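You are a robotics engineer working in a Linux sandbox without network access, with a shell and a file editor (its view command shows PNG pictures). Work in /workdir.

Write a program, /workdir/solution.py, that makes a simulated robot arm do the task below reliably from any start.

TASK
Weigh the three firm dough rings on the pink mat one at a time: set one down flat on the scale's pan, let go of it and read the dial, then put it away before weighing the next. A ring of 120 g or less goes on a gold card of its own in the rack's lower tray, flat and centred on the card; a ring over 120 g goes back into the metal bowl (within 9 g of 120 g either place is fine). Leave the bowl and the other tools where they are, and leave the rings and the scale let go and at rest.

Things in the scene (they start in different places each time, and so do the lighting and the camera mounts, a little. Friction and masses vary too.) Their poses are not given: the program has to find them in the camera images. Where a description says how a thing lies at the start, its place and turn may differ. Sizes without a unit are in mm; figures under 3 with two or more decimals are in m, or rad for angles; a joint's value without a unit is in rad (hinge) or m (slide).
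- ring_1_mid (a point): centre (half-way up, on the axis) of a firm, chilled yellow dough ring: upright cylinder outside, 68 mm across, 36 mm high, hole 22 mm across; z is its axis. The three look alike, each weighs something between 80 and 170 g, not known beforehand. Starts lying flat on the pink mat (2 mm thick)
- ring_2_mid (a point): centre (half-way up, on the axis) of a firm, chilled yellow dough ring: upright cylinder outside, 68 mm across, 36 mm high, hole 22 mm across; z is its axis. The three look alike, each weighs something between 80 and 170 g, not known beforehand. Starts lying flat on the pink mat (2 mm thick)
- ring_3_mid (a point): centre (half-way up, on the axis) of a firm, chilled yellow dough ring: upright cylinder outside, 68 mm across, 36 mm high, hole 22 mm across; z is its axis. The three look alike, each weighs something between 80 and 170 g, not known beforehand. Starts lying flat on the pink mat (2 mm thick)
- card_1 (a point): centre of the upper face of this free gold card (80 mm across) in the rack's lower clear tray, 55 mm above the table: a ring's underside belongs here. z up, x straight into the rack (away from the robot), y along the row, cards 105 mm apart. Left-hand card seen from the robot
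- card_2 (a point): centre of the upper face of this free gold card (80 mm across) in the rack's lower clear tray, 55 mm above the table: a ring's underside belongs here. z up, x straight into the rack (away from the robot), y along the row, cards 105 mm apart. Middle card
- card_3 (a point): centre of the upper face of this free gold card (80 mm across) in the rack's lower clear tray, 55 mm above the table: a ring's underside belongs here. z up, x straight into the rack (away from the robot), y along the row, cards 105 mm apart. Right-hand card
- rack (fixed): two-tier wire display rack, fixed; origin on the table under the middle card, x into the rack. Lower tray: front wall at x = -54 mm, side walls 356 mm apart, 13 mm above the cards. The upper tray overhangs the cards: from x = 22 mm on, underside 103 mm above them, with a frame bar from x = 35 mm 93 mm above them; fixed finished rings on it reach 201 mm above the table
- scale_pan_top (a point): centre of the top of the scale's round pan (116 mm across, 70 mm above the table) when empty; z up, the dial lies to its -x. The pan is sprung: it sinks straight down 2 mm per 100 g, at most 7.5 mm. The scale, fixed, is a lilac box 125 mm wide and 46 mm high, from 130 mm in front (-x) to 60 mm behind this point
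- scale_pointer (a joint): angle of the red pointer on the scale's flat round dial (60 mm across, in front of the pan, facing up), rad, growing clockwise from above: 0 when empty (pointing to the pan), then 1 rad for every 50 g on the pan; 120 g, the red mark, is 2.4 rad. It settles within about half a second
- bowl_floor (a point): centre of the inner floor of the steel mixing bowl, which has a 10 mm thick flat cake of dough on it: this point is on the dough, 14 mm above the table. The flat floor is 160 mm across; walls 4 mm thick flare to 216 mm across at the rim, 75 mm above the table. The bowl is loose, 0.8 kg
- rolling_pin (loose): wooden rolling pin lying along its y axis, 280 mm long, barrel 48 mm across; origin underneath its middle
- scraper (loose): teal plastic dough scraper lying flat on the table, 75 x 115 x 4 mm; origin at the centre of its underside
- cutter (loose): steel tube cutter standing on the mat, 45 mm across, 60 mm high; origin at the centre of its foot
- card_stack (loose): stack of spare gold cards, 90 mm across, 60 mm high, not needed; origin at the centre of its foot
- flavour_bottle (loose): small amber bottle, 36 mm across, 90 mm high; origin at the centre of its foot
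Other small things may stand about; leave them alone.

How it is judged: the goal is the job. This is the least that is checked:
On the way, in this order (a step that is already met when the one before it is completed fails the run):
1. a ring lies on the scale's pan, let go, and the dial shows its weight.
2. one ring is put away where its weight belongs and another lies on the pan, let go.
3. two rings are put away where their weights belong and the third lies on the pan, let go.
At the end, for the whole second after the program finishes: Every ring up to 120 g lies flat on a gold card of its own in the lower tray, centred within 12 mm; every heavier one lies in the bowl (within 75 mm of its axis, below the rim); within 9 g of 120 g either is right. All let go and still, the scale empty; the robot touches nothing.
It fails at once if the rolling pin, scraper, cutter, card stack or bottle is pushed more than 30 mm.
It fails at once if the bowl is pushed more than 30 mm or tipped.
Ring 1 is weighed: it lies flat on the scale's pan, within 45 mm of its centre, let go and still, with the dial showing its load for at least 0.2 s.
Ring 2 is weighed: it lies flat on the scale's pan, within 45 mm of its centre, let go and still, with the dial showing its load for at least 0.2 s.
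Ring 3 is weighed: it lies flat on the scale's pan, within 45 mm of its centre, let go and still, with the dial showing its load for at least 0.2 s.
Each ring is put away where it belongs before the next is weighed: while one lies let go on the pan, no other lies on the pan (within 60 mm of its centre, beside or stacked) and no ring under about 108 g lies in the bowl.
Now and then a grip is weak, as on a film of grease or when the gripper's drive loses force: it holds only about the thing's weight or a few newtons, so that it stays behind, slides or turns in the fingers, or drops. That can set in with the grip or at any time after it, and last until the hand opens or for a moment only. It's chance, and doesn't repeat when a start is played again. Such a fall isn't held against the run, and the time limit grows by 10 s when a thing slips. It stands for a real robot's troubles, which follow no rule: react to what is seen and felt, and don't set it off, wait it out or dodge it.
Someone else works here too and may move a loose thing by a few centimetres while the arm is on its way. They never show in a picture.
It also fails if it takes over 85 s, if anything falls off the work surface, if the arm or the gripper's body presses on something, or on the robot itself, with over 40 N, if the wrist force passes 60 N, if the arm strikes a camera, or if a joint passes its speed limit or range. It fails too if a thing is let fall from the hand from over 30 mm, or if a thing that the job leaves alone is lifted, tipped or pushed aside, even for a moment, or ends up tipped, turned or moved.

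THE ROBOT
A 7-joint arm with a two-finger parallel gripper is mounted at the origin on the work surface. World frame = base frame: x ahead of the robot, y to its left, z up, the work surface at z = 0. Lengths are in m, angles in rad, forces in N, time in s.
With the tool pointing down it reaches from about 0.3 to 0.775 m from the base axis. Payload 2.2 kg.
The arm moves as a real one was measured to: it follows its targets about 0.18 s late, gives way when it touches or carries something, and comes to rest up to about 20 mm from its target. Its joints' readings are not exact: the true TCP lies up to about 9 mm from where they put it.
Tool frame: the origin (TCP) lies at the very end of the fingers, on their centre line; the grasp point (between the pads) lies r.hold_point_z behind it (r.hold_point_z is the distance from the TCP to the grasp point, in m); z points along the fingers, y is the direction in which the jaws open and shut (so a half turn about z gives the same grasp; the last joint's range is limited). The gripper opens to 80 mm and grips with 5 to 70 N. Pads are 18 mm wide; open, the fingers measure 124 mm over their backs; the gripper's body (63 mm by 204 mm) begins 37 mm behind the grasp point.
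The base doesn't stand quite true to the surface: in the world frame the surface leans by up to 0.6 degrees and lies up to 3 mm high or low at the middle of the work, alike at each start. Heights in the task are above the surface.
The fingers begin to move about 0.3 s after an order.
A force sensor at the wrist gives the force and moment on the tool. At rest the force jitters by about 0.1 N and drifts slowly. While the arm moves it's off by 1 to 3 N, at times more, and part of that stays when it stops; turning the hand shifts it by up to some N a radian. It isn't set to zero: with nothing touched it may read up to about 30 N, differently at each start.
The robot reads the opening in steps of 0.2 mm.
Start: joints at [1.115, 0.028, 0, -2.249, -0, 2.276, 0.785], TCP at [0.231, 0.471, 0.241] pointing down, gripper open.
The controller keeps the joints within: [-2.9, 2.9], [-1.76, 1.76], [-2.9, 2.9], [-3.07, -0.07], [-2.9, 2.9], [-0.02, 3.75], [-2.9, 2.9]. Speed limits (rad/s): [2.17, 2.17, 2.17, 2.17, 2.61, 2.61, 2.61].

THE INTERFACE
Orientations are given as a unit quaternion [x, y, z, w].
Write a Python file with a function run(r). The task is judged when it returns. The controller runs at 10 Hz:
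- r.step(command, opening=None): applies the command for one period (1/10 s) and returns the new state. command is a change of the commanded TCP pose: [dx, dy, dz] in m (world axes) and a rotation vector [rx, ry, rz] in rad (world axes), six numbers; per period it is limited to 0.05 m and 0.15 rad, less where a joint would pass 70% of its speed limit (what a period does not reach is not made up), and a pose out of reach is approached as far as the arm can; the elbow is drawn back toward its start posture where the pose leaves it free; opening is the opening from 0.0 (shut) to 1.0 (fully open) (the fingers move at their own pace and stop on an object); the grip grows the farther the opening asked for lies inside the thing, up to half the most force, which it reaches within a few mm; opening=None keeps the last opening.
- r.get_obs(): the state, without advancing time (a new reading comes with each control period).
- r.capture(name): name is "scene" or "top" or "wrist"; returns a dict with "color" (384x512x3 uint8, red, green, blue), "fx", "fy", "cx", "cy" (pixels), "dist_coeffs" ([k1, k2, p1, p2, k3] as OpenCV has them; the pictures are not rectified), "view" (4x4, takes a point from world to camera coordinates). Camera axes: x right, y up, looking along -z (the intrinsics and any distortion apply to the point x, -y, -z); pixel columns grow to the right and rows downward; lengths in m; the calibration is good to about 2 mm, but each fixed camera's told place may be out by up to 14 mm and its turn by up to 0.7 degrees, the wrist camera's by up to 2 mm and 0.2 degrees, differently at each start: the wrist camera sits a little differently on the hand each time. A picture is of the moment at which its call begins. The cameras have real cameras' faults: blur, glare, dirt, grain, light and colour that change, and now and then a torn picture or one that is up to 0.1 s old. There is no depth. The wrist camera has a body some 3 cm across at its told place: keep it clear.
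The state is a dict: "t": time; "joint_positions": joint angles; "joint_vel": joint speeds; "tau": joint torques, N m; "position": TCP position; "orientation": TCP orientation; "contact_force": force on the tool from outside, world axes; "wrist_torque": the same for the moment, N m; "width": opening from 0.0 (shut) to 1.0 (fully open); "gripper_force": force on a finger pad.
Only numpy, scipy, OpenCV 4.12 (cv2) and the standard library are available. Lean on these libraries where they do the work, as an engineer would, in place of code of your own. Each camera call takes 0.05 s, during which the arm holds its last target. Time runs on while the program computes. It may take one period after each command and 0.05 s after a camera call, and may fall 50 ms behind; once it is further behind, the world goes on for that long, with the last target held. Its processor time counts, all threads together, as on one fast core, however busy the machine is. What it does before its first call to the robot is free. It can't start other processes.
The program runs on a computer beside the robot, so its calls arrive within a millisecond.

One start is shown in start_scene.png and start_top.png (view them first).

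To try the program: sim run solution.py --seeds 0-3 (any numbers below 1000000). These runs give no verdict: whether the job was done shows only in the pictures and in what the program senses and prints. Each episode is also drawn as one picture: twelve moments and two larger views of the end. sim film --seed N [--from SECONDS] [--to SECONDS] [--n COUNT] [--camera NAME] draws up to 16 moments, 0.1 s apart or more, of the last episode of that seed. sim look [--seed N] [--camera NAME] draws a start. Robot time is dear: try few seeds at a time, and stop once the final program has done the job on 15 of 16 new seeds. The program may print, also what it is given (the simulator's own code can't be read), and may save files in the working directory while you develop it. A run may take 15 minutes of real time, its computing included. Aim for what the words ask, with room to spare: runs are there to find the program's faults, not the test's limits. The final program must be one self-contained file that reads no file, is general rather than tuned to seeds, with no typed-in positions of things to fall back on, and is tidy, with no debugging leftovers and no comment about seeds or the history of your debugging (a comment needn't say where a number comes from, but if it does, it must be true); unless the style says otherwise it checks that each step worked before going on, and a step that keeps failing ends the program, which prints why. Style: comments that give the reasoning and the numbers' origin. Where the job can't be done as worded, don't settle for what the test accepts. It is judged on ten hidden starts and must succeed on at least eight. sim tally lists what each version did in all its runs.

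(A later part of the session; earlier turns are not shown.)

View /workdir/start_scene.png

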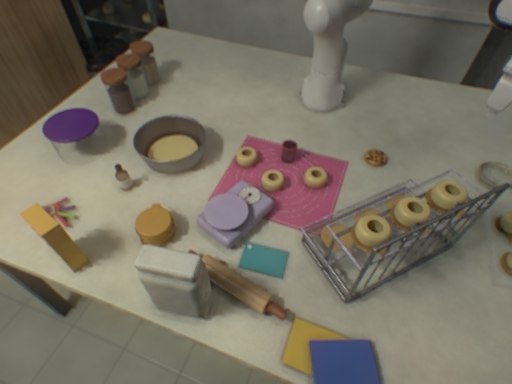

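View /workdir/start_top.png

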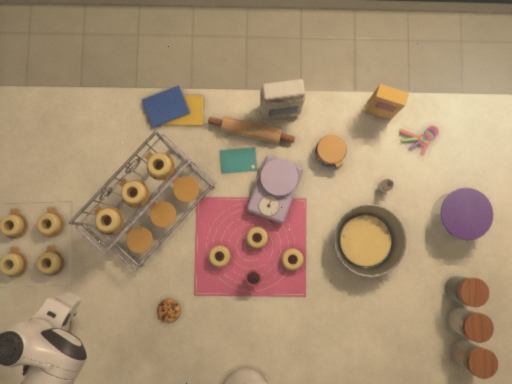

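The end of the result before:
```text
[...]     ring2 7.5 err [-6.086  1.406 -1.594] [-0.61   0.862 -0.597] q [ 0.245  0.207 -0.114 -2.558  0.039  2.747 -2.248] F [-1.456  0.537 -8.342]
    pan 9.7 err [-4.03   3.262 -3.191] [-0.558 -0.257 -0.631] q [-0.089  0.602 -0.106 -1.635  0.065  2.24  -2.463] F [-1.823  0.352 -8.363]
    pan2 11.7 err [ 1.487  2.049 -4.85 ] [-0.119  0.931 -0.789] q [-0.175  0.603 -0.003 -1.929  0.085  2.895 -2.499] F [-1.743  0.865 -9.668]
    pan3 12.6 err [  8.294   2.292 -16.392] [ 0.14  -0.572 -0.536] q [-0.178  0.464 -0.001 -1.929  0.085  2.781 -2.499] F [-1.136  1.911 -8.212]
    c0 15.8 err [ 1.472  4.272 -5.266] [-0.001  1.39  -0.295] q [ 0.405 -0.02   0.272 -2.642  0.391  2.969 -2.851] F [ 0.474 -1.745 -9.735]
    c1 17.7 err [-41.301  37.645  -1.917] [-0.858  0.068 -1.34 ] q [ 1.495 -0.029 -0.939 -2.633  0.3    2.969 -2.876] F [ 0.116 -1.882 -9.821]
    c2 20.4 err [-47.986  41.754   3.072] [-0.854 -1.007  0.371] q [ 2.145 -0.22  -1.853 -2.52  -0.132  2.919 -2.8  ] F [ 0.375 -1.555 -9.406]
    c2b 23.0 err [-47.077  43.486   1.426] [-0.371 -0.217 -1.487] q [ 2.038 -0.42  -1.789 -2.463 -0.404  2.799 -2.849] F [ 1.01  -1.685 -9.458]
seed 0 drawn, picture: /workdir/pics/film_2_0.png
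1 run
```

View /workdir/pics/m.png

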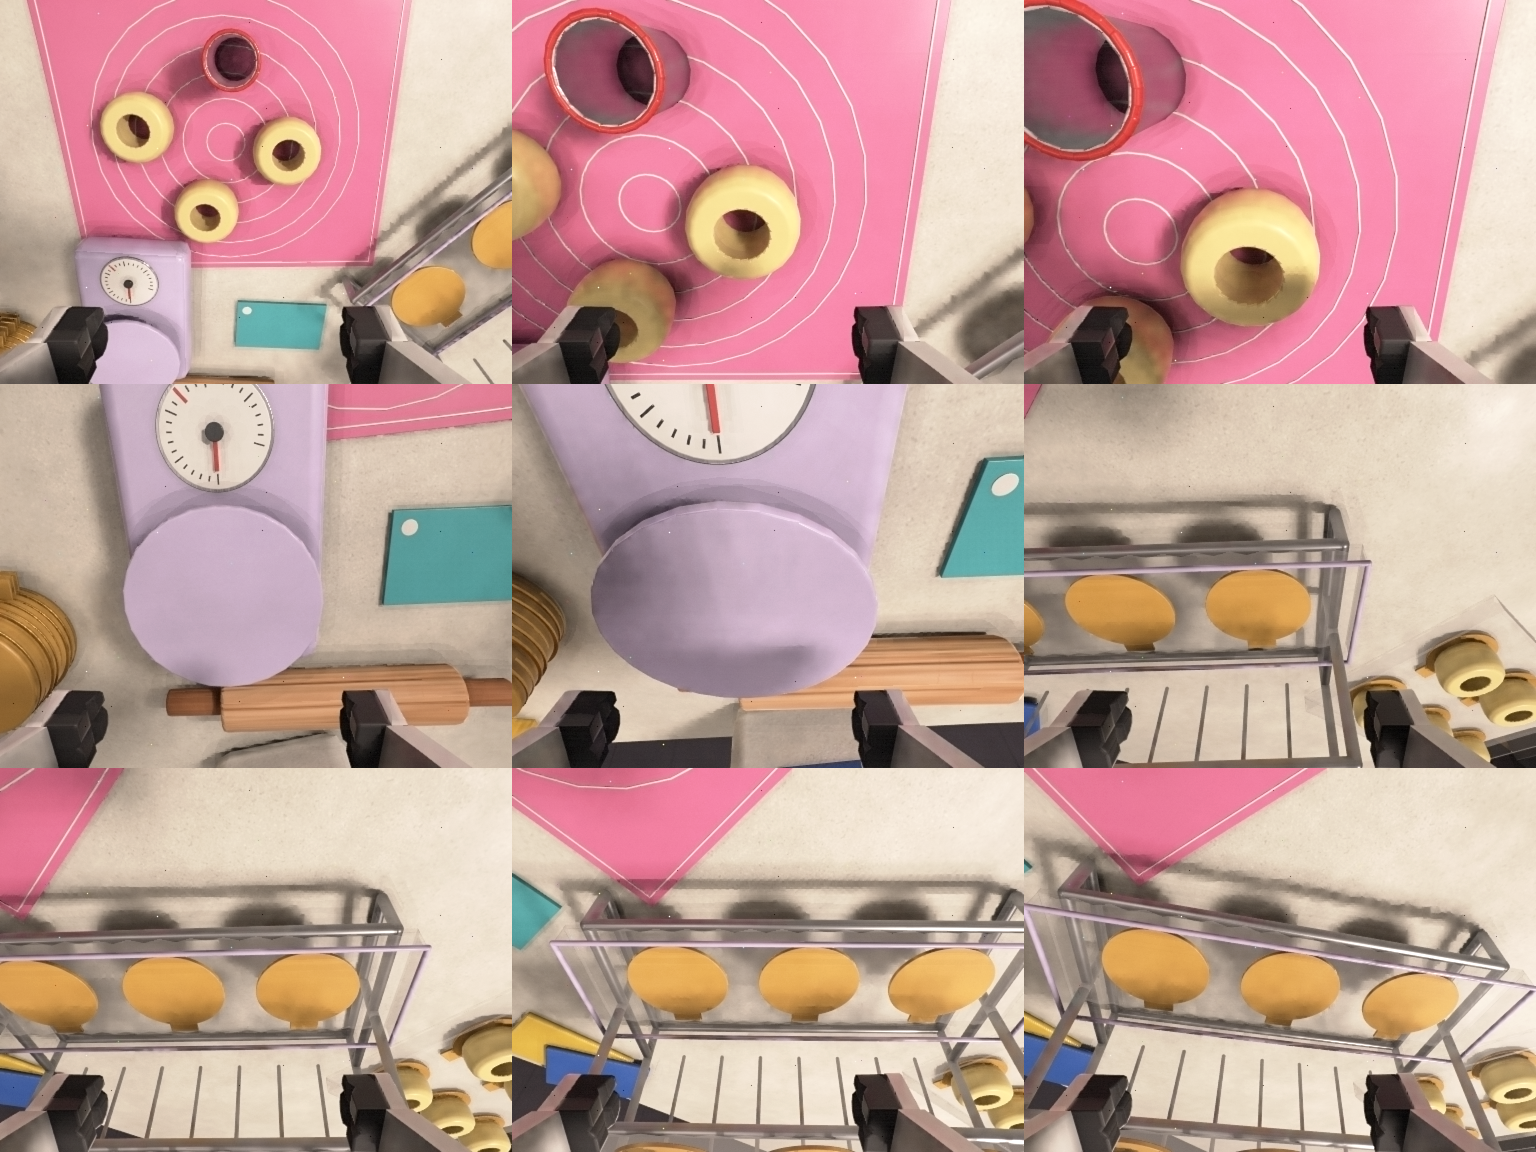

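```bash
cd /workdir; python3 -c "
import numpy as np,pickle
np.set_printoptions(precision=3,suppress=True,linewidth=200)
log,caps,top=pickle.load(open('data/p1.pkl','rb'))
for x,o in log: print(round(o['t'],2),x,((o['position']-x[:3])*1000).round(1),o['joint_positions'],o['contact_force'].round(1))
"
```

View /workdir/pics/film_2_0.png

```text
0.15 [ 0.231  0.47   0.239 -2.021  0.   ] [-0.5  1.1 -0.1] [ 1.115  0.033  0.    -2.249 -0.     2.276  0.785] [ 2.8  4.9 -8.2]
0.25 [ 0.233  0.467  0.239 -2.007  0.   ] [-2.1  4.5 -0.3] [ 1.115  0.033  0.    -2.249 -0.     2.276  0.785] [ 2.7  4.8 -8.2]
0.35 [ 0.236  0.461  0.239 -1.983  0.   ] [-4.7 10.1 -0.7] [ 1.115  0.033 -0.    -2.249 -0.     2.276  0.784] [ 2.5  5.4 -7.8]
0.45 [ 0.239  0.453  0.24  -1.949  0.   ] [-7.4 16.6 -2. ] [ 1.115  0.033 -0.003 -2.25  -0.     2.276  0.769] [ 2.3  5.2 -7.9]
0.55 [ 0.244  0.443  0.241 -1.907  0.   ] [-9.2 23.  -4.4] [ 1.113  0.032 -0.009 -2.255  0.     2.276  0.736] [ 2.   5.9 -9.3]
0.65 [ 0.249  0.431  0.241 -1.856  0.   ] [-9.9 28.3 -6.8] [ 1.107  0.027 -0.016 -2.265 -0.     2.276  0.688] [ 1.8  6.7 -8.3]
0.75 [ 0.256  0.418  0.242 -1.796  0.   ] [-10.   32.6  -8.1] [ 1.097  0.014 -0.026 -2.281 -0.     2.276  0.626] [ 0.5  4.7 -7.9]
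0.85 [ 0.263  0.402  0.243 -1.73   0.   ] [-10.2  36.1  -8.3] [ 1.085 -0.006 -0.038 -2.303 -0.     2.276  0.551] [ 2.3  4.3 -8.2]
0.95 [ 0.271  0.385  0.244 -1.656  0.   ] [-10.8  39.2  -7.9] [ 1.072 -0.031 -0.052 -2.329  0.     2.276  0.465] [ 1.   4.5 -9.1]
1.05 [ 0.28   0.366  0.246 -1.576  0.   ] [-11.6  41.9  -7.4] [ 1.058 -0.059 -0.069 -2.358 -0.     2.276  0.368] [ 1.5  5.6 -8.1]
1.15 [ 0.289  0.347  0.247 -1.491  0.   ] [-12.1  44.1  -7.1] [ 1.043 -0.089 -0.089 -2.388 -0.004  2.276  0.262] [ 1.8  5.3 -8.4]
1.25 [ 0.299  0.326  0.248 -1.401  0.   ] [-12.4  45.8  -6.9] [ 1.026 -0.12  -0.112 -2.418 -0.012  2.276  0.149] [ 0.5  5.1 -8.1]
1.35 [ 0.309  0.304  0.25  -1.307  0.   ] [-12.4  47.1  -6.9] [ 1.008 -0.151 -0.138 -2.448 -0.024  2.276  0.028] [ -0.2   6.3 -10.3]
1.45 [ 0.319  0.281  0.251 -1.211  0.   ] [-12.2  48.   -6.9] [ 0.989 -0.182 -0.167 -2.476 -0.038  2.276 -0.1  ] [ 0.1  3.4 -8.5]
1.55 [ 0.33   0.259  0.253 -1.112  0.   ] [-11.9  48.6  -6.9] [ 0.968 -0.212 -0.199 -2.502 -0.054  2.276 -0.233] [-0.2  5.8 -7.9]
1.65 [ 0.34   0.236  0.254 -1.013  0.   ] [-11.5  48.7  -7. ] [ 0.946 -0.24  -0.232 -2.526 -0.073  2.276 -0.37 ] [ 0.2  5.5 -7.1]
1.75 [ 0.351  0.212  0.256 -0.914  0.   ] [-11.   48.5  -7.1] [ 0.922 -0.266 -0.267 -2.545 -0.093  2.276 -0.511] [-1.   5.4 -8.8]
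1.85 [ 0.362  0.19   0.257 -0.816  0.   ] [-10.5  47.9  -7.2] [ 0.898 -0.288 -0.302 -2.56  -0.113  2.275 -0.654] [ 0.2  3.3 -8.9]
1.95 [ 0.372  0.167  0.259 -0.719  0.   ] [-10.4  46.6  -7.2] [ 0.873 -0.307 -0.338 -2.571 -0.133  2.27  -0.798] [ 0.7  3.7 -9.1]
2.05 [ 0.382  0.145  0.26  -0.625  0.   ] [-10.3  45.   -7. ] [ 0.847 -0.322 -0.373 -2.575 -0.152  2.264 -0.941] [ 0.6  3.5 -7.8]
2.15 [ 0.392  0.125  0.262 -0.536  0.   ] [-10.3  43.1  -6.8] [ 0.822 -0.333 -0.407 -2.576 -0.168  2.258 -1.084] [-2.2  3.9 -8.6]
2.25 [ 0.401  0.105  0.263 -0.45   0.   ] [-10.8  40.8  -7.3] [ 0.796 -0.341 -0.438 -2.576 -0.182  2.255 -1.223] [-0.8  2.4 -6.9]
2.35 [ 0.41   0.086  0.264 -0.37   0.   ] [-12.1  38.4  -8.6] [ 0.771 -0.345 -0.467 -2.576 -0.193  2.254 -1.358] [-1.4  2.2 -8.9]
2.45 [ 0.418  0.069  0.265 -0.297  0.   ] [-13.5  35.8  -9.8] [ 0.747 -0.347 -0.494 -2.573 -0.201  2.254 -1.487] [-1.8  2.9 -8.9]
2.55 [ 0.425  0.053  0.266 -0.23   0.   ] [-14.2  33.4  -9.5] [ 0.725 -0.347 -0.517 -2.566 -0.205  2.252 -1.608] [-1.8  1.6 -8.4]
2.65 [ 0.432  0.04   0.267 -0.171  0.   ] [-14.5  30.9  -7.9] [ 0.703 -0.347 -0.536 -2.556 -0.206  2.249 -1.722] [-1.5  1.2 -8.2]
2.75 [ 0.437  0.028  0.268 -0.12   0.   ] [-14.7  27.9  -5.7] [ 0.682 -0.346 -0.551 -2.546 -0.206  2.245 -1.825] [-1.   2.1 -9.3]
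2.85 [ 0.442  0.018  0.269 -0.077  0.   ] [-14.2  24.3  -3.8] [ 0.661 -0.343 -0.562 -2.535 -0.206  2.242 -1.916] [-1.4 -0.2 -7.5]
2.95 [ 0.445  0.01   0.269 -0.044  0.   ] [-13.1  20.2  -2.8] [ 0.641 -0.335 -0.568 -2.523 -0.206  2.24  -1.996] [-1.2  0.7 -7.4]
3.05 [ 0.448  0.005  0.27  -0.019  0.   ] [-11.5  15.7  -2.5] [ 0.62  -0.324 -0.569 -2.512 -0.206  2.24  -2.061] [-1.6 -0.3 -7.5]
3.15 [ 0.449  0.001  0.27  -0.005  0.   ] [-9.4 10.8 -2.6] [ 0.604 -0.312 -0.569 -2.502 -0.206  2.24  -2.113] [-1.5  0.5 -8.6]
3.25 [0.45 0.   0.27 0.   0.  ] [-7.3  5.7 -3. ] [ 0.588 -0.302 -0.566 -2.494 -0.202  2.24  -2.153] [-1.5 -0.1 -7.9]
3.35 [0.45 0.   0.27 0.   0.  ] [-5.6  2.2 -3.1] [ 0.57  -0.293 -0.556 -2.489 -0.195  2.24  -2.179] [-1.9 -0.5 -8.2]
3.45 [0.45 0.   0.27 0.   0.  ] [-4.9  1.2 -3.1] [ 0.551 -0.287 -0.539 -2.486 -0.188  2.24  -2.193] [-2.1  0.3 -8.1]
3.55 [0.45 0.   0.27 0.   0.  ] [-4.7  1.5 -3. ] [ 0.533 -0.283 -0.519 -2.485 -0.181  2.24  -2.2  ] [-2.   0.6 -8.5]
3.65 [0.45 0.   0.27 0.   0.  ] [-4.8  2.1 -3. ] [ 0.514 -0.279 -0.5   -2.485 -0.174  2.24  -2.205] [-2.1  0.5 -8.8]
3.75 [0.45 0.   0.27 0.   0.  ] [-4.9  2.3 -3. ] [ 0.496 -0.277 -0.481 -2.485 -0.168  2.24  -2.21 ] [-1.9  0.6 -8.8]
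3.85 [0.45 0.   0.27 0.   0.  ] [-4.9  2.2 -2.9] [ 0.478 -0.274 -0.464 -2.485 -0.162  2.24  -2.215] [-1.9  0.4 -8.5]
3.95 [0.45 0.   0.27 0.   0.  ] [-5.   2.  -2.8] [ 0.461 -0.272 -0.447 -2.485 -0.156  2.24  -2.22 ] [-2.   0.6 -8.6]
4.05 [0.45 0.   0.27 0.   0.  ] [-5.1  1.9 -2.8] [ 0.444 -0.27  -0.431 -2.485 -0.15   2.24  -2.224] [-2.   0.6 -8.5]
4.3 [0.45  0.001 0.266 0.    0.   ] [-5.2  0.5  0.8] [ 0.417 -0.267 -0.403 -2.485 -0.141  2.24  -2.231] [-1.7  0.5 -8.4]
4.4 [0.45  0.005 0.256 0.    0.   ] [-5.4 -2.7 10.8] [ 0.41  -0.265 -0.396 -2.485 -0.138  2.24  -2.232] [-2.3  0.4 -8.3]
4.5 [0.45  0.011 0.239 0.    0.   ] [-5.8 -7.  24.7] [ 0.401 -0.256 -0.384 -2.485 -0.13   2.241 -2.235] [-2.  -0.  -7.9]
4.6 [0.45  0.018 0.218 0.    0.   ] [ -4.5 -10.5  38.3] [ 0.393 -0.237 -0.37  -2.489 -0.118  2.262 -2.235] [-1.2  0.5 -7.1]
4.7 [0.45  0.026 0.195 0.    0.   ] [ -3.  -12.2  46.7] [ 0.388 -0.205 -0.354 -2.502 -0.102  2.307 -2.235] [-2.  -1.  -6.8]
4.8 [0.451 0.035 0.172 0.    0.   ] [ -2.6 -12.2  48.9] [ 0.386 -0.16  -0.337 -2.522 -0.082  2.368 -2.235] [-2.2 -0.3 -8.5]
4.9 [0.451 0.042 0.151 0.    0.   ] [ -2.7 -10.9  45.7] [ 0.386 -0.106 -0.319 -2.54  -0.058  2.437 -2.235] [-1.1 -0.5 -7.7]
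5.0 [0.451 0.048 0.134 0.    0.   ] [-3.2 -8.6 38.2] [ 0.386 -0.047 -0.3   -2.552 -0.034  2.503 -2.235] [-0.8 -0.3 -8.8]
5.1 [0.451 0.051 0.124 0.    0.   ] [-3.5 -5.3 27.3] [ 0.386  0.009 -0.281 -2.558 -0.011  2.559 -2.235] [ -3.2   1.  -10.1]
5.2 [0.451 0.053 0.12  0.    0.   ] [-3.7 -1.3 13.8] [ 0.384  0.057 -0.264 -2.558  0.008  2.602 -2.235] [-1.4 -0.3 -9.9]
5.3 [0.451 0.053 0.12  0.    0.   ] [-4.5  1.7  2.2] [ 0.379  0.089 -0.25  -2.558  0.017  2.628 -2.235] [-1.   0.6 -9.7]
5.4 [0.451 0.053 0.12  0.    0.   ] [-5.1  2.3 -3. ] [ 0.371  0.102 -0.239 -2.558  0.02   2.639 -2.235] [-2.   1.  -9.4]
5.5 [0.451 0.053 0.12  0.    0.   ] [-5.   1.8 -3.5] [ 0.362  0.104 -0.231 -2.558  0.02   2.64  -2.235] [-1.8  0.1 -8.3]
5.6 [0.451 0.053 0.12  0.    0.   ] [-4.9  1.  -3.5] [ 0.353  0.104 -0.224 -2.558  0.02   2.641 -2.235] [-1.9  0.4 -8. ]
5.7 [0.451 0.053 0.12  0.    0.   ] [-4.8  0.7 -3.6] [ 0.344  0.104 -0.217 -2.558  0.02   2.641 -2.235] [-1.8  0.2 -8.3]
5.8 [0.451 0.053 0.12  0.    0.   ] [-4.8  0.8 -3.7] [ 0.337  0.104 -0.21  -2.558  0.02   2.641 -2.235] [-1.7  0.4 -8.3]
5.9 [0.451 0.053 0.12  0.    0.   ] [-4.8  1.  -3.7] [ 0.33   0.104 -0.203 -2.558  0.02   2.641 -2.235] [-1.6  0.2 -8.1]
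6.0 [0.451 0.053 0.12  0.    0.   ] [-4.9  1.1 -3.8] [ 0.323  0.104 -0.196 -2.558  0.02   2.641 -2.235] [-1.4  0.5 -8.1]
6.25 [0.451 0.053 0.117 0.    0.   ] [-4.9  1.2 -1.2] [ 0.312  0.104 -0.185 -2.558  0.02   2.642 -2.235] [-1.7  0.5 -8.4]
6.35 [0.451 0.053 0.11  0.    0.   ] [-4.7  1.4  6.2] [ 0.309  0.104 -0.181 -2.558  0.02   2.643 -2.235] [-1.6  0.6 -8.2]
6.45 [0.451 0.053 0.1   0.    0.   ] [-4.   1.6 15.7] [ 0.303  0.106 -0.175 -2.558  0.02   2.648 -2.235] [-1.7  0.7 -7.7]
6.55 [0.451 0.053 0.09  0.    0.   ] [-3.2  1.6 22. ] [ 0.296  0.117 -0.168 -2.558  0.021  2.662 -2.236] [-2.6 -0.1 -7.7]
6.65 [0.451 0.053 0.083 0.    0.   ] [-2.9  1.7 21.5] [ 0.289  0.139 -0.159 -2.558  0.028  2.686 -2.241] [-0.9  0.3 -8. ]
6.75 [0.451 0.053 0.08  0.    0.   ] [-3.5  1.6 14.1] [ 0.282  0.166 -0.151 -2.558  0.035  2.712 -2.246] [-1.8  0.2 -8.2]
6.85 [0.451 0.053 0.08  0.    0.   ] [-4.8  1.3  5.1] [ 0.276  0.19  -0.143 -2.558  0.039  2.733 -2.248] [-1.   0.5 -8.2]
6.95 [0.451 0.053 0.08  0.    0.   ] [-5.8  1.1 -0.1] [ 0.27   0.204 -0.137 -2.558  0.039  2.744 -2.248] [-2.1  0.3 -8.4]
7.05 [0.451 0.053 0.08  0.    0.   ] [-6.2  1.1 -1.5] [ 0.266  0.207 -0.133 -2.558  0.039  2.746 -2.248] [-2.   0.2 -8.6]
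7.15 [0.451 0.053 0.08  0.    0.   ] [-6.1  1.2 -1.5] [ 0.261  0.207 -0.129 -2.558  0.039  2.747 -2.248] [-1.9  0.6 -8.2]
7.25 [0.451 0.053 0.08  0.    0.   ] [-6.1  1.2 -1.5] [ 0.257  0.207 -0.125 -2.558  0.039  2.747 -2.248] [-1.8  0.6 -8.5]
7.35 [0.451 0.053 0.08  0.    0.   ] [-6.1  1.2 -1.5] [ 0.253  0.207 -0.121 -2.558  0.039  2.747 -2.248] [-1.6  0.5 -8.2]
7.45 [0.451 0.053 0.08  0.    0.   ] [-6.1  1.3 -1.6] [ 0.249  0.207 -0.117 -2.558  0.039  2.747 -2.248] [-1.7  0.4 -8.4]
7.55 [0.451 0.053 0.08  0.    0.   ] [-6.1  1.4 -1.6] [ 0.245  0.207 -0.114 -2.558  0.039  2.747 -2.248] [-1.5  0.5 -8.3]
7.8 [ 0.455  0.05   0.081 -0.002  0.   ] [-10.    4.5  -3. ] [ 0.239  0.207 -0.108 -2.558  0.039  2.747 -2.248] [-1.3  0.9 -8.4]
7.9 [ 0.466  0.041  0.085 -0.007  0.   ] [-20.6  12.8  -6.5] [ 0.236  0.207 -0.107 -2.556  0.039  2.747 -2.248] [-2.   1.5 -8.2]
8.0 [ 0.485  0.026  0.092 -0.015  0.   ] [-33.5  23.7 -10.1] [ 0.227  0.207 -0.107 -2.547  0.039  2.747 -2.254] [-3.5  1.1 -8.5]
8.1 [ 0.509  0.008  0.1   -0.025  0.   ] [-46.   34.  -12.8] [ 0.205  0.211 -0.107 -2.521  0.039  2.735 -2.271] [-2.8  1.4 -8.1]
8.2 [ 0.536 -0.014  0.11  -0.037  0.   ] [-56.4  41.9 -14.4] [ 0.173  0.221 -0.107 -2.471  0.039  2.699 -2.296] [-4.1  2.1 -8. ]
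8.3 [ 0.566 -0.037  0.12  -0.05   0.   ] [-63.   45.9 -14.4] [ 0.136  0.242 -0.112 -2.397  0.039  2.647 -2.327] [-1.4  0.5 -8.2]
8.4 [ 0.596 -0.061  0.13  -0.063  0.   ] [-65.8  46.4 -13.3] [ 0.097  0.275 -0.119 -2.303  0.043  2.586 -2.36 ] [-2.1  0.3 -6.5]
8.5 [ 0.624 -0.082  0.14  -0.075  0.   ] [-64.9  43.8 -11.4] [ 0.059  0.318 -0.125 -2.194  0.049  2.521 -2.392] [-1.9  0.8 -8.1]
8.6 [ 0.648 -0.101  0.148 -0.085  0.   ] [-60.3  38.8  -9.1] [ 0.023  0.369 -0.129 -2.077  0.055  2.454 -2.418] [-0.8 -0.9 -8.9]
8.7 [ 0.666 -0.115  0.155 -0.093  0.   ] [-52.2  31.5  -6.5] [-0.009  0.426 -0.13  -1.958  0.06   2.39  -2.438] [-1.4 -1.1 -7.1]
8.8 [ 0.678 -0.124  0.159 -0.098  0.   ] [-41.   22.4  -4. ] [-0.036  0.481 -0.13  -1.847  0.063  2.333 -2.451] [-0.1  0.6 -8.6]
8.9 [ 0.682 -0.128  0.16  -0.1    0.   ] [-27.1  11.6  -1.5] [-0.056  0.53  -0.13  -1.755  0.065  2.288 -2.459] [-0.7 -1.1 -8.2]
9.0 [ 0.682 -0.128  0.16  -0.1    0.   ] [-15.3   3.   -0.5] [-0.068  0.567 -0.13  -1.69   0.065  2.259 -2.462] [-1.3 -0.8 -7.1]
9.1 [ 0.682 -0.128  0.16  -0.1    0.   ] [-9.  -0.2 -1.5] [-0.073  0.589 -0.129 -1.656  0.065  2.246 -2.463] [-1.7  0.1 -8.4]
9.2 [ 0.682 -0.128  0.16  -0.1    0.   ] [-6.1  0.4 -3. ] [-0.074  0.599 -0.126 -1.643  0.065  2.243 -2.463] [-1.4  0.2 -8.4]
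9.3 [ 0.682 -0.128  0.16  -0.1    0.   ] [-5.   2.  -3.6] [-0.076  0.602 -0.123 -1.638  0.065  2.242 -2.463] [-1.7  0.7 -8.4]
9.4 [ 0.682 -0.128  0.16  -0.1    0.   ] [-4.5  3.1 -3.5] [-0.078  0.602 -0.118 -1.637  0.065  2.241 -2.463] [-1.9  0.9 -8.2]
9.5 [ 0.682 -0.128  0.16  -0.1    0.   ] [-4.2  3.4 -3.2] [-0.082  0.602 -0.114 -1.636  0.065  2.24  -2.463] [-1.8  0.8 -8.5]
9.6 [ 0.682 -0.128  0.16  -0.1    0.   ] [-4.1  3.3 -3.1] [-0.086  0.602 -0.11  -1.636  0.065  2.24  -2.463] [-1.6  0.5 -8.1]
9.7 [ 0.682 -0.128  0.16  -0.1    0.   ] [-4.   3.3 -3.2] [-0.089  0.602 -0.106 -1.635  0.065  2.24  -2.463] [-1.8  0.4 -8.4]
9.95 [ 0.682 -0.128  0.159 -0.1    0.009] [-4.   3.5 -2.1] [-0.095  0.602 -0.1   -1.635  0.065  2.24  -2.463] [-1.8  0.4 -8. ]
10.05 [ 0.682 -0.128  0.155 -0.1    0.036] [-3.9  3.7  1.4] [-0.097  0.602 -0.098 -1.635  0.065  2.24  -2.463] [-2.1  0.7 -8.2]
10.15 [ 0.682 -0.128  0.15  -0.1    0.078] [-2.7  3.7  6.9] [-0.1    0.603 -0.094 -1.636  0.065  2.248 -2.463] [-1.5  1.6 -8.2]
10.25 [ 0.682 -0.128  0.143 -0.1    0.131] [ 1.3  2.7 11.8] [-0.104  0.603 -0.089 -1.649  0.065  2.291 -2.463] [-2.6  1.2 -7.5]
10.35 [ 0.682 -0.128  0.135 -0.1    0.19 ] [ 5.   1.4 13.1] [-0.109  0.603 -0.083 -1.68   0.065  2.367 -2.463] [-1.6 -0.3 -8.6]
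10.45 [ 0.682 -0.128  0.127 -0.1    0.249] [ 7.2  0.4 11.4] [-0.116  0.603 -0.074 -1.725  0.065  2.466 -2.463] [-1.8  1.7 -9.1]
10.55 [ 0.682 -0.128  0.12  -0.1    0.302] [7.8 0.  8.4] [-0.124  0.603 -0.064 -1.776  0.066  2.574 -2.467] [-1.   0.5 -8.2]
10.65 [ 0.682 -0.128  0.115 -0.1    0.344] [7.1 0.3 5.3] [-0.133  0.603 -0.052 -1.825  0.069  2.678 -2.474] [-1.   0.  -8.6]
10.75 [ 0.682 -0.128  0.111 -0.1    0.371] [5.5 0.8 2.1] [-0.144  0.603 -0.039 -1.868  0.077  2.769 -2.484] [-2.  -0.2 -8.7]
10.85 [ 0.682 -0.128  0.11  -0.1    0.38 ] [ 3.5  1.2 -1.3] [-0.154  0.603 -0.026 -1.901  0.083  2.836 -2.493] [ -2.2   0.4 -10.1]
10.95 [ 0.682 -0.128  0.11  -0.1    0.38 ] [ 1.8  1.4 -4. ] [-0.162  0.603 -0.017 -1.921  0.085  2.876 -2.498] [ -1.2   0.5 -10.1]
11.05 [ 0.682 -0.128  0.11  -0.1    0.38 ] [ 1.   1.5 -5.1] [-0.167  0.603 -0.012 -1.928  0.085  2.891 -2.499] [-1.3  0.8 -9.8]
11.15 [ 0.682 -0.128  0.11  -0.1    0.38 ] [ 1.2  1.6 -5. ] [-0.169  0.603 -0.01  -1.929  0.085  2.894 -2.499] [-1.7  0.7 -9.7]
11.25 [ 0.682 -0.128  0.11  -0.1    0.38 ] [ 1.4  1.7 -4.9] [-0.17   0.603 -0.008 -1.929  0.085  2.894 -2.499] [-1.7  0.7 -9.8]
11.35 [ 0.682 -0.128  0.11  -0.1    0.38 ] [ 1.4  1.9 -4.9] [-0.171  0.603 -0.007 -1.929  0.085  2.895 -2.499] [-2.   0.7 -9.8]
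11.45 [ 0.682 -0.128  0.11  -0.1    0.38 ] [ 1.5  2.  -4.9] [-0.172  0.603 -0.006 -1.929  0.085  2.895 -2.499] [ -1.8   0.7 -10. ]
11.55 [ 0.682 -0.128  0.11  -0.1    0.38 ] [ 1.5  2.  -4.9] [-0.173  0.603 -0.004 -1.929  0.085  2.895 -2.499] [-1.7  0.9 -9.8]
11.65 [ 0.682 -0.128  0.11  -0.1    0.38 ] [ 1.5  2.  -4.8] [-0.175  0.603 -0.003 -1.929  0.085  2.895 -2.499] [-1.7  0.9 -9.7]
11.9 [ 0.682 -0.128  0.113 -0.1    0.38 ] [ 1.5  2.1 -8.3] [-0.176  0.603 -0.001 -1.929  0.085  2.895 -2.499] [-1.5  0.7 -9.8]
12.0 [ 0.682 -0.128  0.123 -0.1    0.38 ] [  1.6   2.1 -17.8] [-0.177  0.603 -0.001 -1.929  0.085  2.895 -2.499] [ -1.5   0.6 -10.4]
12.1 [ 0.682 -0.128  0.138 -0.1    0.38 ] [  2.5   1.9 -29.7] [-0.177  0.599 -0.001 -1.929  0.085  2.895 -2.499] [ -1.7   0.8 -10.7]
12.2 [ 0.682 -0.128  0.155 -0.1    0.38 ] [  5.    1.5 -38.4] [-0.177  0.586 -0.001 -1.929  0.085  2.894 -2.499] [-1.4  0.2 -9.3]
12.3 [ 0.682 -0.128  0.172 -0.1    0.38 ] [  7.    1.4 -42. ] [-0.177  0.563 -0.001 -1.929  0.085  2.877 -2.499] [ -1.8   1.1 -10.8]
12.4 [ 0.682 -0.128  0.187 -0.1    0.38 ] [  8.1   1.7 -38.9] [-0.177  0.53  -0.001 -1.929  0.085  2.846 -2.499] [ -2.5   1.5 -11.1]
12.5 [ 0.682 -0.128  0.197 -0.1    0.38 ] [  8.5   2.  -29.6] [-0.178  0.495 -0.001 -1.929  0.085  2.811 -2.499] [-1.7  2.1 -9.7]
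12.6 [ 0.682 -0.128  0.2   -0.1    0.38 ] [  8.3   2.3 -16.4] [-0.178  0.464 -0.001 -1.929  0.085  2.781 -2.499] [-1.1  1.9 -8.2]
12.85 [ 0.68  -0.125  0.2   -0.095  0.38 ] [ 8.7  0.4 -1. ] [-0.179  0.435 -0.001 -1.931  0.085  2.754 -2.499] [-1.2  0.9 -9. ]
12.95 [ 0.676 -0.119  0.2   -0.082  0.38 ] [11.6 -5.6 -2.7] [-0.179  0.435 -0.001 -1.935  0.085  2.754 -2.499] [-1.3 -0.1 -9. ]
13.05 [ 0.669 -0.109  0.199 -0.059  0.38 ] [ 16.6 -13.6  -5. ] [-0.179  0.434  0.002 -1.941  0.085  2.754 -2.499] [-0.9 -0.1 -9.4]
13.15 [ 0.659 -0.094  0.199 -0.028  0.38 ] [ 22.7 -21.2  -7. ] [-0.179  0.427  0.011 -1.956  0.085  2.754 -2.503] [-0.3 -0.1 -9.9]
13.25 [ 0.647 -0.077  0.198  0.011  0.38 ] [ 29.1 -28.1  -7.7] [-0.179  0.411  0.025 -1.984  0.085  2.76  -2.513] [ -1.    0.5 -10. ]
13.35 [ 0.632 -0.056  0.197  0.057  0.38 ] [ 35.2 -34.2  -7.4] [-0.179  0.387  0.045 -2.024  0.085  2.774 -2.529] [ 0.4 -0.1 -9.2]
13.45 [ 0.616 -0.032  0.197  0.108  0.38 ] [ 40.4 -39.4  -7. ] [-0.179  0.355  0.07  -2.076  0.085  2.793 -2.548] [-1.1  1.3 -7.6]
13.55 [ 0.598 -0.006  0.196  0.165  0.38 ] [ 44.5 -43.6  -6.6] [-0.177  0.319  0.1   -2.136  0.086  2.814 -2.569] [-1.6  0.9 -9.4]
13.65 [0.579 0.022 0.195 0.226 0.38 ] [ 47.6 -46.1  -6.2] [-0.172  0.279  0.133 -2.201  0.097  2.836 -2.597] [ -2.1  -0.3 -10.2]
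13.75 [0.559 0.051 0.194 0.289 0.38 ] [ 49.4 -46.9  -5.9] [-0.162  0.238  0.169 -2.267  0.121  2.857 -2.632] [-1.2  0.5 -9.1]
13.85 [0.538 0.081 0.192 0.354 0.38 ] [ 50.1 -46.4  -5.6] [-0.149  0.196  0.208 -2.332  0.154  2.877 -2.671] [-2.2 -0.1 -8.6]
13.95 [0.518 0.11  0.191 0.418 0.38 ] [ 49.4 -45.   -5.2] [-0.132  0.155  0.251 -2.393  0.193  2.894 -2.712] [-2.9 -0.9 -8.5]
14.05 [0.498 0.139 0.19  0.481 0.38 ] [ 47.6 -42.9  -4.8] [-0.112  0.116  0.295 -2.449  0.236  2.909 -2.752] [-1.5  0.6 -9.4]
14.15 [0.478 0.167 0.189 0.542 0.38 ] [ 44.7 -40.3  -4.5] [-0.088  0.081  0.339 -2.498  0.281  2.921 -2.789] [-1.2  1.5 -9.7]
14.25 [0.46  0.193 0.188 0.599 0.38 ] [ 40.9 -37.2  -4.2] [-0.059  0.051  0.38  -2.539  0.324  2.931 -2.821] [ -0.1  -0.9 -10.2]
14.35 [0.444 0.217 0.188 0.65  0.38 ] [ 36.6 -34.1  -4.2] [-0.006  0.025  0.396 -2.572  0.357  2.938 -2.843] [-0.1 -0.7 -9.8]
14.45 [0.43  0.238 0.187 0.696 0.38 ] [ 31.5 -29.3  -4.4] [ 0.071  0.007  0.385 -2.598  0.376  2.946 -2.851] [ -0.6  -0.4 -10.3]
14.55 [0.417 0.256 0.186 0.735 0.38 ] [ 25.7 -23.1  -4.6] [ 0.148 -0.006  0.371 -2.616  0.385  2.954 -2.851] [ 0.4 -0.7 -9.9]
14.65 [0.407 0.27  0.186 0.766 0.38 ] [ 19.9 -17.2  -4.7] [ 0.204 -0.014  0.367 -2.629  0.39   2.96  -2.851] [-1.  -1.2 -9.2]
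14.75 [0.4   0.28  0.185 0.789 0.38 ] [ 14.8 -12.1  -4.8] [ 0.245 -0.018  0.367 -2.636  0.391  2.964 -2.851] [-0.4 -1.4 -9.5]
14.85 [0.396 0.287 0.185 0.802 0.38 ] [10.1 -6.8 -5. ] [ 0.276 -0.02   0.367 -2.64   0.391  2.966 -2.851] [ -0.8  -1.  -10.3]
14.95 [0.394 0.289 0.185 0.807 0.38 ] [ 5.2 -0.5 -5.3] [ 0.299 -0.02   0.366 -2.641  0.391  2.968 -2.851] [-0.6 -1.3 -9.6]
15.05 [0.394 0.289 0.185 0.807 0.38 ] [ 1.6  4.2 -5.4] [ 0.319 -0.02   0.359 -2.642  0.391  2.969 -2.851] [-0.5 -1.8 -8.8]
15.15 [0.394 0.289 0.185 0.807 0.38 ] [ 0.4  5.6 -5.4] [ 0.334 -0.02   0.347 -2.642  0.391  2.969 -2.851] [-0.5 -1.3 -9.4]
15.25 [0.394 0.289 0.185 0.807 0.38 ] [ 0.8  5.2 -5.4] [ 0.346 -0.02   0.334 -2.642  0.391  2.969 -2.851] [ 0.2 -1.5 -9.4]
15.35 [0.394 0.289 0.185 0.807 0.38 ] [ 1.3  4.5 -5.3] [ 0.358 -0.02   0.32  -2.642  0.391  2.969 -2.851] [ 0.4 -2.  -9.7]
15.45 [0.394 0.289 0.185 0.807 0.38 ] [ 1.6  4.2 -5.3] [ 0.37  -0.02   0.307 -2.642  0.391  2.969 -2.851] [ 0.3 -1.7 -9.6]
15.55 [0.394 0.289 0.185 0.807 0.38 ] [ 1.6  4.2 -5.3] [ 0.382 -0.02   0.295 -2.642  0.391  2.969 -2.851] [ 0.  -2.  -9.7]
15.65 [0.394 0.289 0.185 0.807 0.38 ] [ 1.5  4.2 -5.3] [ 0.394 -0.02   0.283 -2.642  0.391  2.969 -2.851] [ 0.4 -2.  -9.8]
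15.75 [0.394 0.289 0.185 0.807 0.38 ] [ 1.5  4.3 -5.3] [ 0.405 -0.02   0.272 -2.642  0.391  2.969 -2.851] [ 0.5 -1.7 -9.7]
16.0 [0.396 0.287 0.185 0.807 0.38 ] [-0.4  6.  -5.2] [ 0.424 -0.02   0.253 -2.642  0.391  2.969 -2.851] [ 0.2 -1.5 -9.5]
16.1 [0.402 0.282 0.185 0.807 0.38 ] [-5.2 10.5 -5.2] [ 0.431 -0.02   0.244 -2.642  0.391  2.969 -2.851] [ 0.3 -1.2 -9.6]
16.2 [0.41  0.274 0.185 0.807 0.38 ] [-11.4  15.7  -5.2] [ 0.452 -0.02   0.216 -2.642  0.391  2.969 -2.854] [ -0.1  -1.6 -10. ]
16.3 [0.42  0.264 0.185 0.807 0.38 ] [-17.9  20.4  -5.1] [ 0.519 -0.02   0.134 -2.642  0.391  2.969 -2.865] [ 0.4 -2.3 -9.8]
16.4 [0.432 0.252 0.185 0.807 0.38 ] [-25.6  26.   -5. ] [ 0.633 -0.02   0.005 -2.642  0.389  2.969 -2.875] [-0.5 -2.4 -9.3]
16.5 [0.444 0.241 0.185 0.807 0.38 ] [-34.2  33.1  -5.1] [ 0.765 -0.02  -0.139 -2.642  0.378  2.969 -2.876] [ 0.5 -1.4 -9.5]
16.6 [0.454 0.231 0.185 0.807 0.38 ] [-42.1  39.6  -5. ] [ 0.903 -0.02  -0.288 -2.642  0.365  2.969 -2.876] [-0.2 -1.6 -9.5]
16.7 [0.463 0.223 0.185 0.807 0.38 ] [-47.3  44.2  -4.5] [ 1.043 -0.021 -0.439 -2.641  0.352  2.969 -2.876] [-0.5 -1.  -9.7]
16.8 [0.468 0.218 0.185 0.807 0.38 ] [-48.9  46.1  -3.4] [ 1.182 -0.023 -0.591 -2.639  0.336  2.969 -2.876] [ 0.5 -1.3 -9.7]
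16.9 [0.47  0.216 0.185 0.807 0.38 ] [-46.7  44.3  -2.3] [ 1.319 -0.025 -0.742 -2.636  0.319  2.969 -2.876] [ 1.4 -1.8 -9.4]
17.0 [0.47  0.216 0.185 0.807 0.38 ] [-43.6  41.2  -1.6] [ 1.424 -0.028 -0.857 -2.633  0.308  2.969 -2.876] [ 0.6 -2.1 -9.3]
17.1 [0.47  0.216 0.185 0.807 0.38 ] [-42.1  39.2  -1.6] [ 1.473 -0.029 -0.913 -2.633  0.303  2.969 -2.876] [ 0.7 -1.5 -8.9]
17.2 [0.47  0.216 0.185 0.807 0.38 ] [-41.6  38.1  -1.8] [ 1.489 -0.029 -0.931 -2.633  0.301  2.969 -2.876] [ 0.3 -1.8 -9.7]
17.3 [0.47  0.216 0.185 0.807 0.38 ] [-41.3  37.7  -1.9] [ 1.493 -0.029 -0.936 -2.633  0.3    2.969 -2.876] [ 0.1 -1.7 -9.7]
17.4 [0.47  0.216 0.185 0.807 0.38 ] [-41.3  37.6  -1.9] [ 1.495 -0.029 -0.938 -2.633  0.3    2.969 -2.876] [ 0.1 -1.8 -9.6]
17.5 [0.47  0.216 0.185 0.807 0.38 ] [-41.3  37.6  -1.9] [ 1.495 -0.029 -0.938 -2.633  0.3    2.969 -2.876] [ 0.1 -1.9 -9.7]
17.6 [0.47  0.216 0.185 0.807 0.38 ] [-41.3  37.6  -1.9] [ 1.495 -0.029 -0.939 -2.633  0.3    2.969 -2.876] [ 0.1 -1.9 -9.9]
17.7 [0.47  0.216 0.185 0.807 0.38 ] [-41.3  37.6  -1.9] [ 1.495 -0.029 -0.939 -2.633  0.3    2.969 -2.876] [ 0.1 -1.9 -9.8]
17.95 [0.472 0.214 0.185 0.807 0.38 ] [-43.2  39.4  -1.9] [ 1.496 -0.029 -0.939 -2.633  0.3    2.969 -2.876] [-0.  -1.4 -9.6]
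18.05 [0.477 0.209 0.185 0.807 0.38 ] [-48.   43.6  -2.1] [ 1.519 -0.029 -0.966 -2.632  0.295  2.969 -2.876] [-0.1 -1.3 -9.3]
18.15 [0.486 0.201 0.185 0.807 0.38 ] [-53.5  48.9  -1.7] [ 1.595 -0.029 -1.051 -2.63   0.28   2.969 -2.876] [ -0.7  -1.4 -10.1]
18.25 [0.497 0.191 0.185 0.807 0.38 ] [-58.8  54.7  -0.1] [ 1.707 -0.034 -1.18  -2.624  0.255  2.969 -2.876] [ -0.9  -2.  -10.3]
18.35 [0.508 0.179 0.185 0.807 0.38 ] [-63.   59.4   2.3] [ 1.827 -0.042 -1.325 -2.616  0.223  2.969 -2.876] [ 0.3 -1.2 -8.8]
18.45 [0.52  0.168 0.185 0.807 0.38 ] [-64.9  61.5   4.8] [ 1.939 -0.056 -1.471 -2.605  0.184  2.969 -2.876] [-0.4 -1.1 -9.3]
18.55 [0.531 0.158 0.185 0.807 0.38 ] [-64.7  60.4   6.5] [ 2.029 -0.075 -1.599 -2.59   0.139  2.961 -2.876] [-0.8 -1.3 -8.7]
18.65 [0.54  0.15  0.185 0.807 0.38 ] [-62.6  56.5   7.3] [ 2.089 -0.099 -1.7   -2.572  0.092  2.949 -2.876] [ -0.1  -1.2 -10.2]
18.75 [0.545 0.144 0.185 0.807 0.38 ] [-58.6  50.6   7.2] [ 2.124 -0.127 -1.772 -2.554  0.046  2.938 -2.876] [ 0.8 -2.4 -8.7]
18.85 [0.547 0.143 0.185 0.807 0.38 ] [-53.2  43.7   6.3] [ 2.141 -0.155 -1.818 -2.539  0.008  2.928 -2.875] [ 0.6 -1.6 -9.8]
18.95 [0.547 0.143 0.185 0.807 0.38 ] [-48.7  38.7   5.2] [ 2.147 -0.178 -1.842 -2.529 -0.019  2.923 -2.875] [  1.   -1.8 -10.1]
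19.05 [0.547 0.143 0.185 0.807 0.38 ] [-47.1  37.1   4.2] [ 2.148 -0.194 -1.851 -2.524 -0.036  2.921 -2.875] [ 0.9 -2.3 -9.6]
19.15 [0.547 0.143 0.185 0.807 0.38 ] [-47.1  37.9   3.7] [ 2.148 -0.202 -1.853 -2.523 -0.048  2.92  -2.869] [ 0.4 -1.7 -9.5]
19.25 [0.547 0.143 0.185 0.807 0.38 ] [-47.4  38.6   3.5] [ 2.148 -0.204 -1.853 -2.523 -0.059  2.92  -2.861] [ 0.1 -1.2 -9.6]
19.35 [0.547 0.143 0.185 0.807 0.38 ] [-47.5  39.    3.5] [ 2.148 -0.205 -1.853 -2.523 -0.068  2.92  -2.852] [  0.1  -1.7 -10.1]
19.45 [0.547 0.143 0.185 0.807 0.38 ] [-47.6  39.3   3.5] [ 2.148 -0.205 -1.853 -2.523 -0.077  2.92  -2.845] [ 0.2 -1.4 -9.7]
19.55 [0.547 0.143 0.185 0.807 0.38 ] [-47.8  39.7   3.5] [ 2.148 -0.206 -1.853 -2.523 -0.085  2.92  -2.838] [ 0.5 -1.5 -9.7]
19.65 [0.547 0.143 0.185 0.807 0.38 ] [-47.9  40.2   3.5] [ 2.148 -0.208 -1.853 -2.522 -0.092  2.92  -2.832] [ 0.6 -1.1 -9.2]
19.75 [0.547 0.143 0.185 0.807 0.38 ] [-48.   40.7   3.4] [ 2.148 -0.21  -1.853 -2.522 -0.099  2.92  -2.826] [ 0.3 -1.5 -9.2]
19.85 [0.547 0.143 0.185 0.807 0.38 ] [-48.   41.1   3.4] [ 2.148 -0.212 -1.853 -2.521 -0.106  2.92  -2.821] [ 0.3 -1.7 -9.5]
19.95 [0.547 0.143 0.185 0.807 0.38 ] [-48.1  41.6   3.3] [ 2.148 -0.213 -1.853 -2.521 -0.111  2.92  -2.816] [ 0.3 -1.8 -9.2]
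20.05 [0.547 0.143 0.185 0.807 0.38 ] [-48.1  41.9   3.3] [ 2.148 -0.215 -1.853 -2.521 -0.117  2.919 -2.811] [ 0.3 -1.4 -9.4]
20.15 [0.547 0.143 0.185 0.807 0.38 ] [-48.1  42.    3.2] [ 2.147 -0.217 -1.853 -2.52  -0.122  2.919 -2.807] [ 0.5 -1.4 -9.2]
20.25 [0.547 0.143 0.185 0.807 0.38 ] [-48.1  41.9   3.2] [ 2.146 -0.218 -1.853 -2.52  -0.127  2.919 -2.804] [ 0.4 -1.4 -9.4]
20.35 [0.547 0.143 0.185 0.807 0.38 ] [-48.   41.8   3.1] [ 2.145 -0.22  -1.853 -2.52  -0.132  2.919 -2.8  ] [ 0.4 -1.6 -9.4]
20.6 [0.547 0.143 0.185 0.813 0.38 ] [-47.8  41.5   2.9] [ 2.143 -0.223 -1.853 -2.519 -0.139  2.919 -2.796] [ 0.9 -1.6 -9.5]
20.7 [0.547 0.143 0.185 0.831 0.38 ] [-47.8  41.4   2.8] [ 2.143 -0.224 -1.853 -2.519 -0.143  2.918 -2.796] [ 0.9 -1.5 -9.8]
20.8 [0.547 0.143 0.185 0.859 0.38 ] [-47.9  41.2   2.6] [ 2.14  -0.227 -1.851 -2.518 -0.152  2.914 -2.796] [ 0.3 -1.7 -9.3]
20.9 [0.547 0.143 0.185 0.893 0.38 ] [-48.3  41.2   2.3] [ 2.132 -0.234 -1.846 -2.515 -0.168  2.907 -2.796] [  0.2  -1.8 -10. ]
21.0 [0.547 0.143 0.185 0.932 0.38 ] [-48.7  41.5   2.1] [ 2.12  -0.247 -1.837 -2.511 -0.193  2.896 -2.796] [ 0.1 -1.7 -9.3]
21.1 [0.547 0.143 0.185 0.971 0.38 ] [-49.   41.7   1.9] [ 2.105 -0.265 -1.826 -2.506 -0.224  2.881 -2.802] [ 1.  -1.6 -9.3]
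21.2 [0.547 0.143 0.185 1.005 0.38 ] [-49.1  41.6   1.6] [ 2.089 -0.289 -1.816 -2.499 -0.262  2.864 -2.812] [ 0.7 -1.8 -8.8]
21.3 [0.547 0.143 0.185 1.033 0.38 ] [-48.9  41.3   1.3] [ 2.073 -0.318 -1.807 -2.49  -0.305  2.845 -2.821] [ 0.2 -0.9 -9.8]
21.4 [0.547 0.143 0.185 1.051 0.38 ] [-48.5  41.1   1. ] [ 2.059 -0.349 -1.801 -2.481 -0.345  2.828 -2.829] [ 1.2 -1.3 -9.5]
21.5 [0.547 0.143 0.185 1.057 0.38 ] [-48.   41.1   0.8] [ 2.048 -0.378 -1.796 -2.474 -0.376  2.813 -2.836] [  1.1  -1.6 -10. ]
21.6 [0.547 0.143 0.185 1.057 0.38 ] [-47.4  41.3   0.7] [ 2.042 -0.4   -1.793 -2.468 -0.395  2.804 -2.841] [ 1.4 -1.8 -9.7]
21.7 [0.547 0.143 0.185 1.057 0.38 ] [-47.   41.7   0.8] [ 2.039 -0.414 -1.792 -2.465 -0.402  2.801 -2.846] [ 1.  -2.  -9.7]
21.8 [0.547 0.143 0.185 1.057 0.38 ] [-46.8  42.3   0.9] [ 2.038 -0.419 -1.792 -2.464 -0.404  2.8   -2.848] [ 1.4 -1.5 -9.5]
21.9 [0.547 0.143 0.185 1.057 0.38 ] [-46.9  42.8   1.1] [ 2.038 -0.42  -1.791 -2.463 -0.404  2.8   -2.849] [ 1.1 -1.7 -9.2]
22.0 [0.547 0.143 0.185 1.057 0.38 ] [-47.   43.3   1.3] [ 2.038 -0.42  -1.79  -2.463 -0.404  2.8   -2.849] [ 0.9 -1.5 -9.3]
22.1 [0.547 0.143 0.185 1.057 0.38 ] [-47.1  43.5   1.4] [ 2.038 -0.42  -1.789 -2.463 -0.404  2.799 -2.849] [ 0.9 -1.7 -9.2]
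22.2 [0.547 0.143 0.185 1.057 0.38 ] [-47.1  43.5   1.4] [ 2.038 -0.42  -1.789 -2.463 -0.404  2.799 -2.849] [ 1.  -1.7 -9.5]
22.3 [0.547 0.143 0.185 1.057 0.38 ] [-47.1  43.5   1.4] [ 2.038 -0.42  -1.789 -2.463 -0.404  2.799 -2.849] [ 1.  -1.6 -9.5]
22.4 [0.547 0.143 0.185 1.057 0.38 ] [-47.1  43.5   1.4] [ 2.038 -0.42  -1.789 -2.463 -0.404  2.799 -2.849] [ 0.9 -1.7 -9.4]
22.5 [0.547 0.143 0.185 1.057 0.38 ] [-47.1  43.5   1.4] [ 2.038 -0.42  -1.789 -2.463 -0.404  2.799 -2.849] [ 1.  -1.6 -9.5]
22.6 [0.547 0.143 0.185 1.057 0.38 ] [-47.1  43.5   1.4] [ 2.038 -0.42  -1.789 -2.463 -0.404  2.799 -2.849] [ 1.  -1.6 -9.5]
22.7 [0.547 0.143 0.185 1.057 0.38 ] [-47.1  43.5   1.4] [ 2.038 -0.42  -1.789 -2.463 -0.404  2.799 -2.849] [ 1.  -1.6 -9.5]
22.8 [0.547 0.143 0.185 1.057 0.38 ] [-47.1  43.5   1.4] [ 2.038 -0.42  -1.789 -2.463 -0.404  2.799 -2.849] [ 1.  -1.6 -9.5]
22.9 [0.547 0.143 0.185 1.057 0.38 ] [-47.1  43.5   1.4] [ 2.038 -0.42  -1.789 -2.463 -0.404  2.799 -2.849] [ 1.  -1.7 -9.4]
23.0 [0.547 0.143 0.185 1.057 0.38 ] [-47.1  43.5   1.4] [ 2.038 -0.42  -1.789 -2.463 -0.404  2.799 -2.849] [ 1.  -1.7 -9.5]
```

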